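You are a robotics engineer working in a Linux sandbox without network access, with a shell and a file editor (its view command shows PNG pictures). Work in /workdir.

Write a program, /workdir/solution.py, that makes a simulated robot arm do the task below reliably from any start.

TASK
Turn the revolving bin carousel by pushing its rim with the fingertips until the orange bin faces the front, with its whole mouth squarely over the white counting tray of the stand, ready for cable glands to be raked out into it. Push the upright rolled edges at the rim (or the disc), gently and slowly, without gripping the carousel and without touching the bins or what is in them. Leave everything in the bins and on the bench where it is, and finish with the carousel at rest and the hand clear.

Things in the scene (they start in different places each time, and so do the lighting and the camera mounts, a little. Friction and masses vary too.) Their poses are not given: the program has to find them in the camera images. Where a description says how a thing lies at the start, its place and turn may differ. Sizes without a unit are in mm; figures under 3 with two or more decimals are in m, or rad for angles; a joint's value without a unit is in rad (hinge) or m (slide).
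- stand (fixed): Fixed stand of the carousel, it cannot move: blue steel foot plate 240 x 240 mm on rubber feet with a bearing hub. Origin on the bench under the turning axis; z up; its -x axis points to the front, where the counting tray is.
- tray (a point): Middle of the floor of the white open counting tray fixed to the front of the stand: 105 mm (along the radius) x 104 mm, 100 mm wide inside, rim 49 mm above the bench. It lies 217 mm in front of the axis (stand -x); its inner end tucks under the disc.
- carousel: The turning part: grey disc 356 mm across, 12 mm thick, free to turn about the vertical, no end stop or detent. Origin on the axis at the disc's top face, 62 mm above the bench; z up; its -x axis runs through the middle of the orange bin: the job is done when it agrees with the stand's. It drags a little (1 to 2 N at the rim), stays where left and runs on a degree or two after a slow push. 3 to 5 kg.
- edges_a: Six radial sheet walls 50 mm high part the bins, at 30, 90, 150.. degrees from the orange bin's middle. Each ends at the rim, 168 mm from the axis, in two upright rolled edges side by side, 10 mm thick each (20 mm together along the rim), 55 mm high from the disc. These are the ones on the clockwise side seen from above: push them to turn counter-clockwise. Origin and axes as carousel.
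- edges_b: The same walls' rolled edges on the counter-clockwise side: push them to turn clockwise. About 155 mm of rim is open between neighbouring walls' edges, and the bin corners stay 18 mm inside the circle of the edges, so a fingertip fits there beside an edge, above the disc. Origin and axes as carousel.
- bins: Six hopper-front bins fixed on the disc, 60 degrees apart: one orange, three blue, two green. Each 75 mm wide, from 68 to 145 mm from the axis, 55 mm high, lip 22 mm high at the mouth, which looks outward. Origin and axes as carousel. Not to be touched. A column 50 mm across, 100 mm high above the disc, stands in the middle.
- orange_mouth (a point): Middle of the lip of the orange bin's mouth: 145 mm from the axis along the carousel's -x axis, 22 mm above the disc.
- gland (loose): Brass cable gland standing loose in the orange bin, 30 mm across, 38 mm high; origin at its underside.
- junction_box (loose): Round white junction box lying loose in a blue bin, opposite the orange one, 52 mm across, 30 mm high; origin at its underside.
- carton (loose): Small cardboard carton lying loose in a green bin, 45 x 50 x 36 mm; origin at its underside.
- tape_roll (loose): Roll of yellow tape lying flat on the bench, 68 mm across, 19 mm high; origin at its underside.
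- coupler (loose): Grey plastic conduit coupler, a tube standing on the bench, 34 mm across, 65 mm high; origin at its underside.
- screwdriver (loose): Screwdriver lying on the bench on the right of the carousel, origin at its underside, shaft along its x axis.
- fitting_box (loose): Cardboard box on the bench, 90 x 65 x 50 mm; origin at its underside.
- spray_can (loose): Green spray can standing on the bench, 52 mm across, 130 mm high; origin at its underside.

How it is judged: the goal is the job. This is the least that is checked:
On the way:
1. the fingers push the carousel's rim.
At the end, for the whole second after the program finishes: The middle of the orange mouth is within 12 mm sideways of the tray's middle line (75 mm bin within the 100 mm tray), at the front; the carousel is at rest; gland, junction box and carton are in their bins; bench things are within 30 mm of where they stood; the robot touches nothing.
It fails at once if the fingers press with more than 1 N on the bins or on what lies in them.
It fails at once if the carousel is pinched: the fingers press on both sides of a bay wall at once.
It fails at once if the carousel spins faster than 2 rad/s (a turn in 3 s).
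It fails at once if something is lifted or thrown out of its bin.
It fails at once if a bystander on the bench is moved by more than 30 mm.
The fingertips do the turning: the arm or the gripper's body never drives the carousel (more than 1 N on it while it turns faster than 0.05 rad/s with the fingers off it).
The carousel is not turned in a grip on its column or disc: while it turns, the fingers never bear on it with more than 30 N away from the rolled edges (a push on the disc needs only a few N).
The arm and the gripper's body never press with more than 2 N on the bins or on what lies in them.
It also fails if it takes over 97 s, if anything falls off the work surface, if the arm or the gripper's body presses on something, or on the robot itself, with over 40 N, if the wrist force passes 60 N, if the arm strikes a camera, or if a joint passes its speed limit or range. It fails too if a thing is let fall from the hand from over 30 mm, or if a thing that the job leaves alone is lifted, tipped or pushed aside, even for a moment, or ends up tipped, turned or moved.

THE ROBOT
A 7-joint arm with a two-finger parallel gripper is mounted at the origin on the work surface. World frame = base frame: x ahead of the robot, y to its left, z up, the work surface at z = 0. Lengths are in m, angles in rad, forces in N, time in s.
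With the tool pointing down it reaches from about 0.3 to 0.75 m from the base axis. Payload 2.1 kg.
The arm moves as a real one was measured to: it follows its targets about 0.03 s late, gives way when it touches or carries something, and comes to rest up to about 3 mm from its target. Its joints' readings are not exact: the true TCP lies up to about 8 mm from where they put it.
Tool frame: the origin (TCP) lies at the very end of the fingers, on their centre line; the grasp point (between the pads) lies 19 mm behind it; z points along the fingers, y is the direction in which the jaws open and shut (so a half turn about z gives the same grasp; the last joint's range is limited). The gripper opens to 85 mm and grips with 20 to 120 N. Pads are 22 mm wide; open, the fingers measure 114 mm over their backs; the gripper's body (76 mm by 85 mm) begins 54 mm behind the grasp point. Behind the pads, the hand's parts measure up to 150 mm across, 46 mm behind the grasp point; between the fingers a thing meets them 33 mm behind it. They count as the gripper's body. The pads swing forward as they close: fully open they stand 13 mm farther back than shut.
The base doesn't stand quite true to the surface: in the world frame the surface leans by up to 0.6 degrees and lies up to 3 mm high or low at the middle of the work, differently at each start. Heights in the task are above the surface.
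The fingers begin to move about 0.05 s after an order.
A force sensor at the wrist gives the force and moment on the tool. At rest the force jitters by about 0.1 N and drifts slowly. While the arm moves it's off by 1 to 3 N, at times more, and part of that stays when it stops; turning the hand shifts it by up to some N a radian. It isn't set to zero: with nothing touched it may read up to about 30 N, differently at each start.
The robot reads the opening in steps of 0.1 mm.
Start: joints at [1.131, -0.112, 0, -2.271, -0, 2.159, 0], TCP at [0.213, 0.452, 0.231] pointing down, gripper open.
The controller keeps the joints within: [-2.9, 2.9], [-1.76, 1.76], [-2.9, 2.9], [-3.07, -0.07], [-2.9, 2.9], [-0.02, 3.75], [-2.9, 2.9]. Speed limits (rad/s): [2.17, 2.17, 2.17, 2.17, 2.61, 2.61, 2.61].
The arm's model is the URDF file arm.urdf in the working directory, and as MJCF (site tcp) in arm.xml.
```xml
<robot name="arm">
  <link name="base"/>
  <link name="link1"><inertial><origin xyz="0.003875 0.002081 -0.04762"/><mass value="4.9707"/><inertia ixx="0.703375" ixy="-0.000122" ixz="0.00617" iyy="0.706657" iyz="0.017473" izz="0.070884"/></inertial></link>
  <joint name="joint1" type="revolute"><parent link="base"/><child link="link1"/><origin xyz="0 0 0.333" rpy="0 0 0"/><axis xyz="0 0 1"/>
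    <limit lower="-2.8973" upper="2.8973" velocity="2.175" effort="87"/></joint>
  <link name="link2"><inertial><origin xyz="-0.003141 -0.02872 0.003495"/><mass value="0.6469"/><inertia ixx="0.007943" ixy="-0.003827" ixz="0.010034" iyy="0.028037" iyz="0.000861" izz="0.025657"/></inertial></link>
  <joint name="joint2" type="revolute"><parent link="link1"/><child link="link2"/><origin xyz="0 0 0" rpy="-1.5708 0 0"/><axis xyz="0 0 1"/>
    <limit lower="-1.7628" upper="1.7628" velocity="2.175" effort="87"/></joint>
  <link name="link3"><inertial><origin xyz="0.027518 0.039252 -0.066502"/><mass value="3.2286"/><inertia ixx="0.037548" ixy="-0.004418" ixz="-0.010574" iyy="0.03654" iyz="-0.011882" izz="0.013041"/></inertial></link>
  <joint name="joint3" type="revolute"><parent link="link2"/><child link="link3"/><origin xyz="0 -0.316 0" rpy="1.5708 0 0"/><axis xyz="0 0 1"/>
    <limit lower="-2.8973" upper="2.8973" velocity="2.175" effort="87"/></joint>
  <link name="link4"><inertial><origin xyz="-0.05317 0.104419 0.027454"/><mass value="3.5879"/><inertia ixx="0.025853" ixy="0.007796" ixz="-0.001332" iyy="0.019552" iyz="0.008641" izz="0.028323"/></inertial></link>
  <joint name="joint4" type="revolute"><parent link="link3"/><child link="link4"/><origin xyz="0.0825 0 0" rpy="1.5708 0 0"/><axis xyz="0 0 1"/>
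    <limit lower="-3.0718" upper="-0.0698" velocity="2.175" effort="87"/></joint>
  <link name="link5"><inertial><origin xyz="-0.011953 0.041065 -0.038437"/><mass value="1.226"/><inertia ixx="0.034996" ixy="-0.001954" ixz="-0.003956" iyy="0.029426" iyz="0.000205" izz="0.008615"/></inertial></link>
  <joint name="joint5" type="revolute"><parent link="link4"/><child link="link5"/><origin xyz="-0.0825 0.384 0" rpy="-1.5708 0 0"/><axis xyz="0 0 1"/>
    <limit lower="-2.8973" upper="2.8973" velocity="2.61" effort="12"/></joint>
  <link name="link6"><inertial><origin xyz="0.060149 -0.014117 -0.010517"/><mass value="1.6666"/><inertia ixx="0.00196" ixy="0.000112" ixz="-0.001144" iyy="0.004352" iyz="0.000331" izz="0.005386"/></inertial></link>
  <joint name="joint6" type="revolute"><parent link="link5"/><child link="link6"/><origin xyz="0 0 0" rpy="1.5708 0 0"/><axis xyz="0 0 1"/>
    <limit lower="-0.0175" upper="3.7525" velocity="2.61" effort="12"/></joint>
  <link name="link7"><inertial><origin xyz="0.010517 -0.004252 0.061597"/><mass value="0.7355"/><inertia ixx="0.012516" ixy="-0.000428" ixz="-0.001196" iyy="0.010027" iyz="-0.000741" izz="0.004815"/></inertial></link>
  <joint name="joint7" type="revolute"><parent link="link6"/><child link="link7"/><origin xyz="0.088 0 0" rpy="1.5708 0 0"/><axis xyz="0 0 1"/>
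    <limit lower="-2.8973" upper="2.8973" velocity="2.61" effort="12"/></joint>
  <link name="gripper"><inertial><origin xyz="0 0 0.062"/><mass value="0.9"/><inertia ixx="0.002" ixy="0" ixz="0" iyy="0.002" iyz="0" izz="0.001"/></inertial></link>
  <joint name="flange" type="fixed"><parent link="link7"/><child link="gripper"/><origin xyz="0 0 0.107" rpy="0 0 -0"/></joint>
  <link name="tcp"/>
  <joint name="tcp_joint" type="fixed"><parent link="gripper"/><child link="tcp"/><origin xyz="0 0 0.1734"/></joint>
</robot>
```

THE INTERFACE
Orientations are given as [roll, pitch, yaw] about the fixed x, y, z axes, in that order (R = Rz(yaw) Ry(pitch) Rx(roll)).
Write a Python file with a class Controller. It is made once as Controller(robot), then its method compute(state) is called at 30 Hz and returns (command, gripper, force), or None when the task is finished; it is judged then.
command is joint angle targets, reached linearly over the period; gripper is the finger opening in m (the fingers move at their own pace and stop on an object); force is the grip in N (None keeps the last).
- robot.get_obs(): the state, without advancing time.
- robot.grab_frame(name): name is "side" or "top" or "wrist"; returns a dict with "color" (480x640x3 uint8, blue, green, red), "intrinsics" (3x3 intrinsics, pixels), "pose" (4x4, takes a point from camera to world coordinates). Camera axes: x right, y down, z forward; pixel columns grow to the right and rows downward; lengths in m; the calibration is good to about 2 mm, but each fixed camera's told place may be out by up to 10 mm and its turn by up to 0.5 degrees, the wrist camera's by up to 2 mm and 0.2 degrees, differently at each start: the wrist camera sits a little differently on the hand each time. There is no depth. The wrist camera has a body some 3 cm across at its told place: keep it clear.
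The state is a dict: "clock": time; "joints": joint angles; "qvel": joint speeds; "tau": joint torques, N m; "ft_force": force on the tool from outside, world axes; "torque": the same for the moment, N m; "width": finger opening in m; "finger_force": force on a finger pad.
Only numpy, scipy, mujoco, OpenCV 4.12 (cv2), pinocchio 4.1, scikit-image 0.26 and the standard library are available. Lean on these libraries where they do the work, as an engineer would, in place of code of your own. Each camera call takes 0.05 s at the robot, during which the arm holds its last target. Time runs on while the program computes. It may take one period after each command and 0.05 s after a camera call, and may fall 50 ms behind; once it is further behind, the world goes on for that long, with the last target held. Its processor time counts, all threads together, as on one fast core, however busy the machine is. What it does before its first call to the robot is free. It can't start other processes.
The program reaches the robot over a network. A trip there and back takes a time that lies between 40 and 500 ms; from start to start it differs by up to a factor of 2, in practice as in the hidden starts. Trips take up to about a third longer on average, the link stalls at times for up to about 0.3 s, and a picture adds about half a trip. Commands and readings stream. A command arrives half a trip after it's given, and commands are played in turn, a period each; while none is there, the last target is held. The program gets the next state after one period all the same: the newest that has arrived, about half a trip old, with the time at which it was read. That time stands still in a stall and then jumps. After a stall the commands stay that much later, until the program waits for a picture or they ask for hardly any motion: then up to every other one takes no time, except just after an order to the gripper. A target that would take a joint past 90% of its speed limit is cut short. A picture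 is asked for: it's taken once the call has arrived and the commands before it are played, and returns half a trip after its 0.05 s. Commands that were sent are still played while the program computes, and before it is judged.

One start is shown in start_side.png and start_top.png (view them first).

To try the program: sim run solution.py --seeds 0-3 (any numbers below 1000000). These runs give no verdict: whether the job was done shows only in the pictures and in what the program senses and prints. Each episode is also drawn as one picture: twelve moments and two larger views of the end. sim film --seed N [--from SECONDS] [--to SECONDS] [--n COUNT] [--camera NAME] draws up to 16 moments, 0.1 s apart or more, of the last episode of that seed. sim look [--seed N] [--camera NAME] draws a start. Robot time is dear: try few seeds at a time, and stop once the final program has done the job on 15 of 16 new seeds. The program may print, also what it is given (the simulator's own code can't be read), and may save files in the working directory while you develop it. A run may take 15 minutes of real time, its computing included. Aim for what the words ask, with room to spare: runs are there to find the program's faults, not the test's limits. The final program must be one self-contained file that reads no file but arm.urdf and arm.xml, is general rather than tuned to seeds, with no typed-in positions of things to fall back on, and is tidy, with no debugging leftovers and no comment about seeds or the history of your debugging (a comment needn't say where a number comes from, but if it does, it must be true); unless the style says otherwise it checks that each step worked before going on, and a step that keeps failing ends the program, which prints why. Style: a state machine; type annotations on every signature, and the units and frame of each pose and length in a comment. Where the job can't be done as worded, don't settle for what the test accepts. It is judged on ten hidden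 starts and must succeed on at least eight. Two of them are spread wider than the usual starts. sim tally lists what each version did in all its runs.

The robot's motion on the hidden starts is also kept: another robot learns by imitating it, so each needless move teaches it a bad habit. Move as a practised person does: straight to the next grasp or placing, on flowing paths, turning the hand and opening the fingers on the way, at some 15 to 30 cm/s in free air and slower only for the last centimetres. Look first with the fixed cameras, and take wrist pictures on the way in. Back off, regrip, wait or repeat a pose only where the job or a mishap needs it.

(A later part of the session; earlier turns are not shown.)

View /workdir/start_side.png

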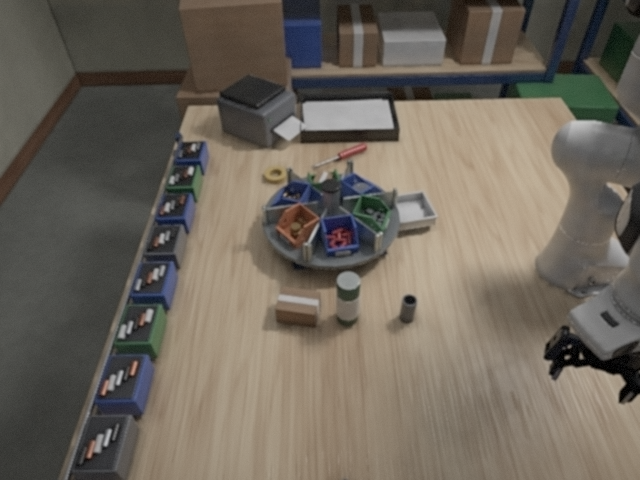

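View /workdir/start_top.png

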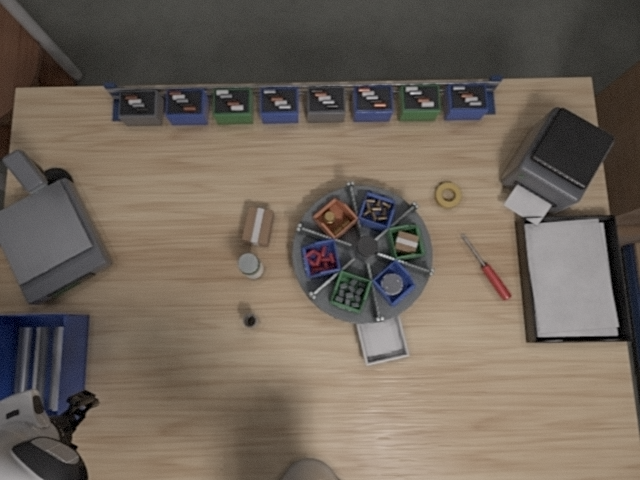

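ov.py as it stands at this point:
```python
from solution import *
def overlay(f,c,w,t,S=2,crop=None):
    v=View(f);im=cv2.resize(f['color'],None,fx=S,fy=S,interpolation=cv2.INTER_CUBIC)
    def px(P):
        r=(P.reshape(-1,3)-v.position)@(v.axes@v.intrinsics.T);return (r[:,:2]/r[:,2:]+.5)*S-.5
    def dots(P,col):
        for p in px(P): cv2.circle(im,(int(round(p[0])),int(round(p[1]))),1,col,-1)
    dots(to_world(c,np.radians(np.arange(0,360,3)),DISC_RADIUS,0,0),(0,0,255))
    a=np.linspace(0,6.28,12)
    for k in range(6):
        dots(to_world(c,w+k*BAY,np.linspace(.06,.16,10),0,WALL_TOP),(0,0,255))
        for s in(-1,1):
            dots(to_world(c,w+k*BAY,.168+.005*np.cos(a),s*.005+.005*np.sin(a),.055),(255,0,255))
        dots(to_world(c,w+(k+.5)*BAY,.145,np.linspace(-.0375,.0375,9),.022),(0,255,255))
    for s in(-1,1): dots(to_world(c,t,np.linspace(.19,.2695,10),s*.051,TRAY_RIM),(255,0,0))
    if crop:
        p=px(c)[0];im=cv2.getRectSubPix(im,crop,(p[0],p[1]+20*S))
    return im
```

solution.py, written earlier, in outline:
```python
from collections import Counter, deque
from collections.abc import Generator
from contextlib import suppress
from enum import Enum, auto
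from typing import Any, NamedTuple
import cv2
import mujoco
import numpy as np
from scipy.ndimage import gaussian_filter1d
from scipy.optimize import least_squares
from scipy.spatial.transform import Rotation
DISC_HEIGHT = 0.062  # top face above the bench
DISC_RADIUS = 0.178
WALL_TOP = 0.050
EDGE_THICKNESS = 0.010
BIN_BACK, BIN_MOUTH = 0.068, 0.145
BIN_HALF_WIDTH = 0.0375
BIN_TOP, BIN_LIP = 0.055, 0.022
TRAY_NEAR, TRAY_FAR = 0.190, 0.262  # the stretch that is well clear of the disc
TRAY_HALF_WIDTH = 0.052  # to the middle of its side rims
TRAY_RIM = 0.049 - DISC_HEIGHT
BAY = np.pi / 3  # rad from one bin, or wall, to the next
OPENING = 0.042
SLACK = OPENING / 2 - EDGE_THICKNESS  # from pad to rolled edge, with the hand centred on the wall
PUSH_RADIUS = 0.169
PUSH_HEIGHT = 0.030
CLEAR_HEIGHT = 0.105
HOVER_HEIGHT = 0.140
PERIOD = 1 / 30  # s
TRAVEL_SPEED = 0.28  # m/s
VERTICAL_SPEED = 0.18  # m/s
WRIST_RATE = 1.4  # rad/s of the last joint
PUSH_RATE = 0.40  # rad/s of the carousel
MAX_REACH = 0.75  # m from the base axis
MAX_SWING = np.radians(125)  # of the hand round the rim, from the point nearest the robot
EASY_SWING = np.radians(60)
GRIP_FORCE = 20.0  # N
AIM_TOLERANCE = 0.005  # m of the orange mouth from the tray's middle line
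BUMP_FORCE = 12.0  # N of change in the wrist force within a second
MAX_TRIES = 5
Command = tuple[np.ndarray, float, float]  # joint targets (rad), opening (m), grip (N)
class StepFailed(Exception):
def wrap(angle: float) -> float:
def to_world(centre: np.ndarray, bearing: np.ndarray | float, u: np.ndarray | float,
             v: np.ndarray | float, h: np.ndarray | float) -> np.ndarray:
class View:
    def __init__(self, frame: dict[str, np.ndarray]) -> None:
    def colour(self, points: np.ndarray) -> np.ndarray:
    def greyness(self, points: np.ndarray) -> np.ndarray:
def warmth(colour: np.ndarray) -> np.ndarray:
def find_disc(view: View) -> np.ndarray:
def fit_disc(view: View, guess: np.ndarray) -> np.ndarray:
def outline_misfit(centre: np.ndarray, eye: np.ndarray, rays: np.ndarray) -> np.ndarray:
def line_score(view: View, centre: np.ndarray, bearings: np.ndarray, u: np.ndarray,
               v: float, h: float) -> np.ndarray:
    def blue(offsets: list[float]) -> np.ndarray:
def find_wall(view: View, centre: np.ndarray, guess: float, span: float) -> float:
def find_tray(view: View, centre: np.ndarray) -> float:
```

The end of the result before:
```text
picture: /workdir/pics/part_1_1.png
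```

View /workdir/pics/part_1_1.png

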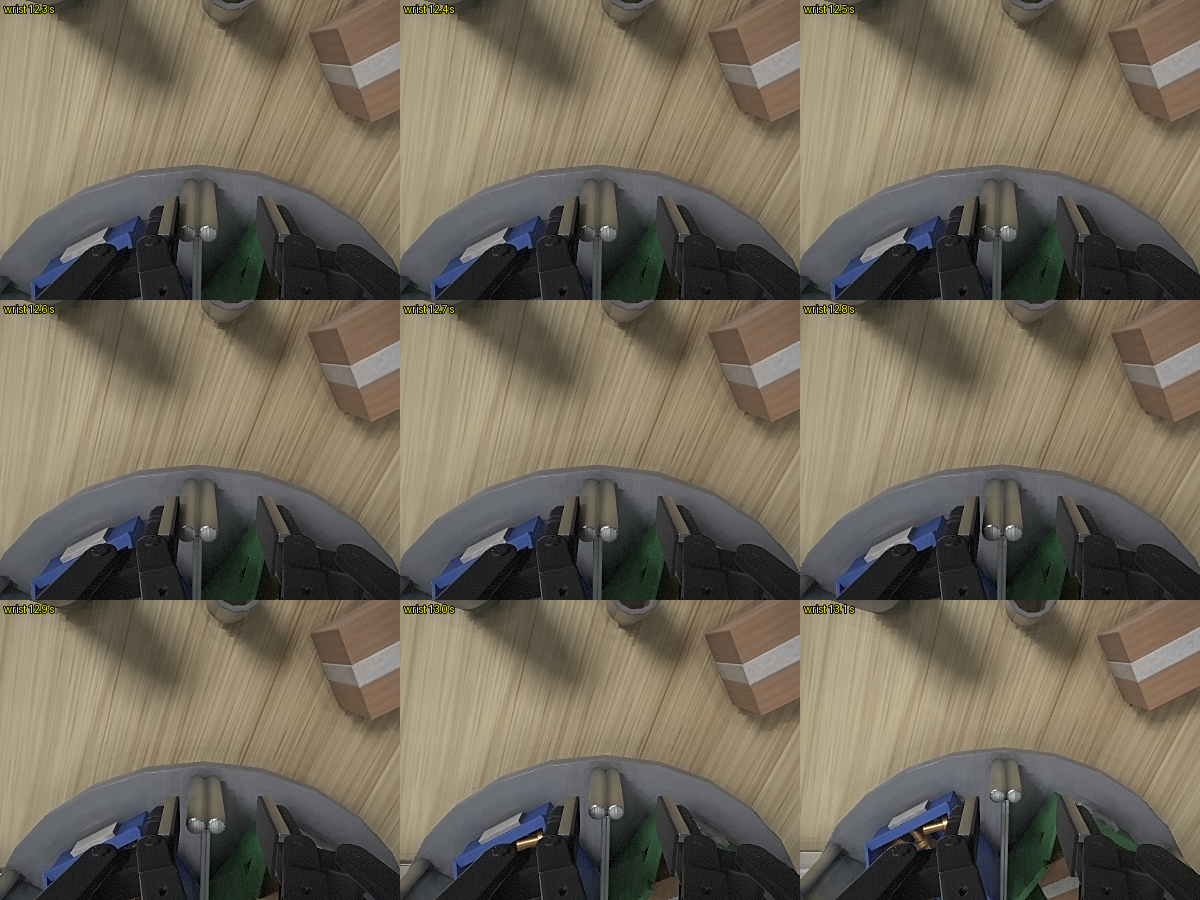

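```bash
cd /workdir; mkdir -p looks; for s in $(seq 100 139); do p=$(sim look --seed $s --camera top | awk '{print $2}'); cp $p looks/$s.png; done
cat > tl.py <<'E'
import pickle,glob
from ov import *
f=pickle.load(open('d/start_0.pkl','rb'))['top'];T=[]
for n in sorted(glob.glob('looks/*.png')):
    f['color']=cv2.imread(n);v=View(f)
    try:
        c=fit_disc(v,find_disc(v));t=find_tray(v,c);first,col=find_bins(v,c)
        o=first+col.index('orange')*BAY
        ts=[line_score(v,c,np.array([t]),np.linspace(TRAY_NEAR,TRAY_FAR,20),s*TRAY_HALF_WIDTH,TRAY_RIM)[0].round(2) for s in(-1,1)]
        ws=line_score(v,c,first+BAY/2+BAY*np.arange(6),np.linspace(.095,.16,14),0,WALL_TOP).round(1)
        print(n,c.round(3),np.degrees([t,wrap(t-o)]).round(1),''.join((x or '-')[0] for x in col),np.array(ts),ws,round(v.bench_warmth,3))
        T.append(overlay(f,c,first+BAY/2,t,2,(330,400)))
    except Exception as e: print(n,'FAIL',e)
T+= [T[0]*0]*20
cv2.imwrite('m.png',np.vstack([np.hstack(T[i*6:i*6+6]) for i in range(4)]))
E
python tl.py
cat > tp.py <<'E'
from solution import *
A=Arm();rng=np.random.default_rng(0);q0=np.array([1.131,-.112,0,-2.271,0,2.159,0]);p0=np.r_[A.forward(q0)[0],1.131]
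mv=0;part=0;fail=0
for i in range(200):
    c=np.array([rng.uniform(.49,.70),rng.uniform(-.25,.25),.062]);t=np.pi+rng.uniform(-.7,.7);d=rng.uniform(-np.pi,np.pi)
    s=plan_stroke(c,t-d,d,p0[:3]);g=rim_pose(c,s.wall,0,HOVER_HEIGHT);m=g-p0
    part+=abs(s.turn-d)>.01
    du=max(np.linalg.norm(m[:3])/TRAVEL_SPEED,abs(m[3]-np.arctan2(g[1],g[0])+1.131)/WRIST_RATE)
    P=stroke_path(g,c,s);P=np.vstack([p0+np.outer(ease(du,.5,.6),m),P,lift_path(P[-1],np.sign(d))]);q=q0
    try:
        for p in P: n=A.inverse(p,q);mv=max(mv,(abs(n-q)*30/np.array([2.17]*4+[2.61]*3)).max());q=n
    except StepFailed: fail+=1;print(c,np.degrees(s),q.round(2))
print(mv,part,fail)
E
python tp.py
```

View /workdir/m.png

```text
looks/100.png [0.61  0.067 0.06 ] [161.8  65.4] bobgbg [0.32 0.28] [0.5 0.3 0.3 0.4 0.3 0.4] 0.095
looks/101.png [ 0.583 -0.135  0.086] [ 182.2 -141.8] bgbgbo [0.21 0.37] [0.4 0.6 0.5 0.1 0.1 0.2] 0.091
looks/102.png [0.537 0.12  0.039] [172.5 162.5] obgbgb [0.34 0.27] [0.2 0.5 0.5 0.4 0.  0.4] 0.096
looks/103.png [ 0.629 -0.014  0.069] [193.8 134.9] bobgbg [0.43 0.32] [0.4 0.  0.  0.4 0.6 0.4] 0.104
looks/104.png [0.606 0.043 0.075] [ 164.1 -155.7] bgbgbo [0.36 0.56] [0.1 0.6 0.6 0.2 0.  0. ] 0.094
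looks/105.png [0.582 0.111 0.07 ] [177.8 168.1] obgbgb [0.36 0.15] [0.1 0.  0.1 0.6 0.3 0.3] 0.091
looks/106.png [ 0.648 -0.016  0.049] [178.4 -94.6] gbgbob [0.46 0.21] [0.6 0.  0.  0.5 0.1 0.2] 0.089
looks/107.png [0.599 0.096 0.044] [188.5  43.3] gbobgb [0.25 0.29] [0.2 0.5 0.3 0.4 0.5 0.3] 0.088
looks/108.png [0.58  0.012 0.079] [171.2  69.8] bobgbg [0.42 0.24] [0.1 0.3 0.6 0.3 0.6 0.3] 0.099
looks/109.png [0.579 0.142 0.08 ] [ 171.7 -179.6] bgbgbo [0.32 0.46] [0.4 0.  0.  0.5 0.  0.3] 0.095
looks/110.png [ 0.616 -0.091  0.061] [179.7 124.1] obgbgb [0.19 0.42] [0.4 0.7 0.1 0.1 0.4 0.1] 0.099
looks/111.png [ 0.561 -0.116  0.044] [186.6  50.3] gbobgb [0.12 0.4 ] [0.6 0.  0.  0.  0.6 0.3] 0.101
looks/112.png [0.622 0.088 0.06 ] [ 158.6 -113.5] gbgbob [0.28 0.3 ] [0.5 0.6 0.6 0.7 0.4 0.2] 0.096
looks/113.png [ 0.566 -0.153  0.046] [183.5 -87.7] gbgbob [0.15 0.32] [0.6 0.5 0.2 0.6 0.4 0.5] 0.085
looks/114.png [ 0.566 -0.164  0.082] [185.6 176.6] obgbgb [0.44 0.32] [0.  0.  0.  0.5 0.5 0.6] 0.092
looks/115.png [0.601 0.028 0.079] [ 192.8 -154.6] bgbgbo [0.36 0.32] [0.5 0.6 0.4 0.6 0.5 0.3] 0.086
looks/116.png [ 0.551 -0.031  0.084] [198.1 166.3] ob-bgb [0.49 0.37] [0.4 0.3 0.5 0.  0.  0.4] 0.087
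looks/117.png [ 0.573 -0.069  0.068] [ 173.7 -149.4] bgbgbo [0.47 0.49] [0.2 0.6 0.6 0.4 0.1 0.1] 0.103
looks/118.png [0.619 0.069 0.062] [168.8  59.8] bobgbg [0.32 0.31] [0.7 0.  0.  0.3 0.4 0.2] 0.092
looks/119.png [0.599 0.105 0.077] [165.1 -45.2] bgbobg [0.33 0.48] [0.4 0.7 0.  0.  0.  0.5] 0.093
looks/120.png [ 0.591 -0.073  0.05 ] [ 186.2 -143.5] bgbgbo [0.2  0.46] [0.5 0.  0.  0.5 0.1 0.4] 0.095
looks/121.png [ 0.559 -0.066  0.047] [ 182.7 -148.6] bgbgbo [0.46 0.31] [0.  0.2 0.5 0.4 0.5 0.5] 0.091
looks/122.png [ 0.606 -0.034  0.047] [168.3 -61.3] bgbob- [0.46 0.23] [0.5 0.6 0.5 0.5 0.6 0.4] 0.101
looks/123.png [ 0.576 -0.164  0.043] [ 165.9 -117.7] gbgbob [0.46 0.36] [0.4 0.6 0.4 0.4 0.6 0.3] 0.095
looks/124.png [ 0.593 -0.054  0.075] [189.5 155.6] obgbgb [0.22 0.51] [0.3 0.6 0.4 0.4 0.5 0.4] 0.093
looks/125.png [0.633 0.035 0.066] [167.1  76.1] bob-b- [0.44 0.22] [0.7 0.3 0.4 0.6 0.4 0.3] 0.1
looks/126.png [0.566 0.021 0.048] [198.9  57.2] gbobgb [0.36 0.42] [0.4 0.5 0.5 0.7 0.7 0.3] 0.088
looks/127.png [ 0.562 -0.099  0.051] [195.1  92.2] bobgbg [0.38 0.47] [0.  0.5 0.3 0.6 0.3 0. ] 0.099
looks/128.png [0.649 0.068 0.058] [176.   86.5] bobgbg [0.24 0.36] [0.  0.  0.  0.4 0.4 0.1] 0.089
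looks/129.png [ 0.554 -0.066  0.058] [ 196.2 -139.9] bgbgbo [0.25 0.45] [0.3 0.6 0.3 0.1 0.3 0.4] 0.091
looks/130.png [ 0.556 -0.063  0.032] [173.9 177.7] bgbgbo [0.32 0.28] [0.  0.3 0.5 0.3 0.5 0.5] 0.089
looks/131.png [0.595 0.039 0.058] [164.5 158.5] obgbgb [0.38 0.4 ] [0.3 0.6 0.5 0.  0.5 0.4] 0.103
looks/132.png [ 0.598 -0.042  0.058] [196.2  56.4] gbobgb [0.43 0.33] [0.2 0.  0.3 0.4 0.1 0.6] 0.093
looks/133.png [ 0.594 -0.012  0.038] [182.   74.3] bobgbg [0.44 0.25] [0.  0.  0.  0.5 0.4 0.6] 0.095
looks/134.png [ 0.581 -0.057  0.059] [191.1 135.5] obgbgb [0.22 0.48] [0.2 0.6 0.5 0.2 0.  0. ] 0.095
looks/135.png [ 0.571 -0.031  0.051] [200.1 179. ] obgbgb [0.55 0.39] [0.4 0.  0.5 0.4 0.4 0.5] 0.091
looks/136.png [ 0.616 -0.18   0.074] [173.9 -98.8] gbgbob [0.18 0.22] [0.  0.  0.  0.5 0.5 0.2] 0.085
looks/137.png [ 0.611 -0.051  0.045] [ 184.7 -136.7] bgbgbo [0.35 0.35] [0.5 0.6 0.6 0.6 0.7 0.3] 0.093
looks/138.png [0.679 0.108 0.051] [197.2 -87.6] -bgbob [0.52 0.51] [0.1 0.4 0.6 0.4 0.4 0.5] 0.089
looks/139.png [0.583 0.035 0.046] [ 160.2 -104.4] gbgbob [0.52 0.23] [0.6 0.5 0.2 0.7 0.6 0.4] 0.092
0.5613713945403789 4 0
```

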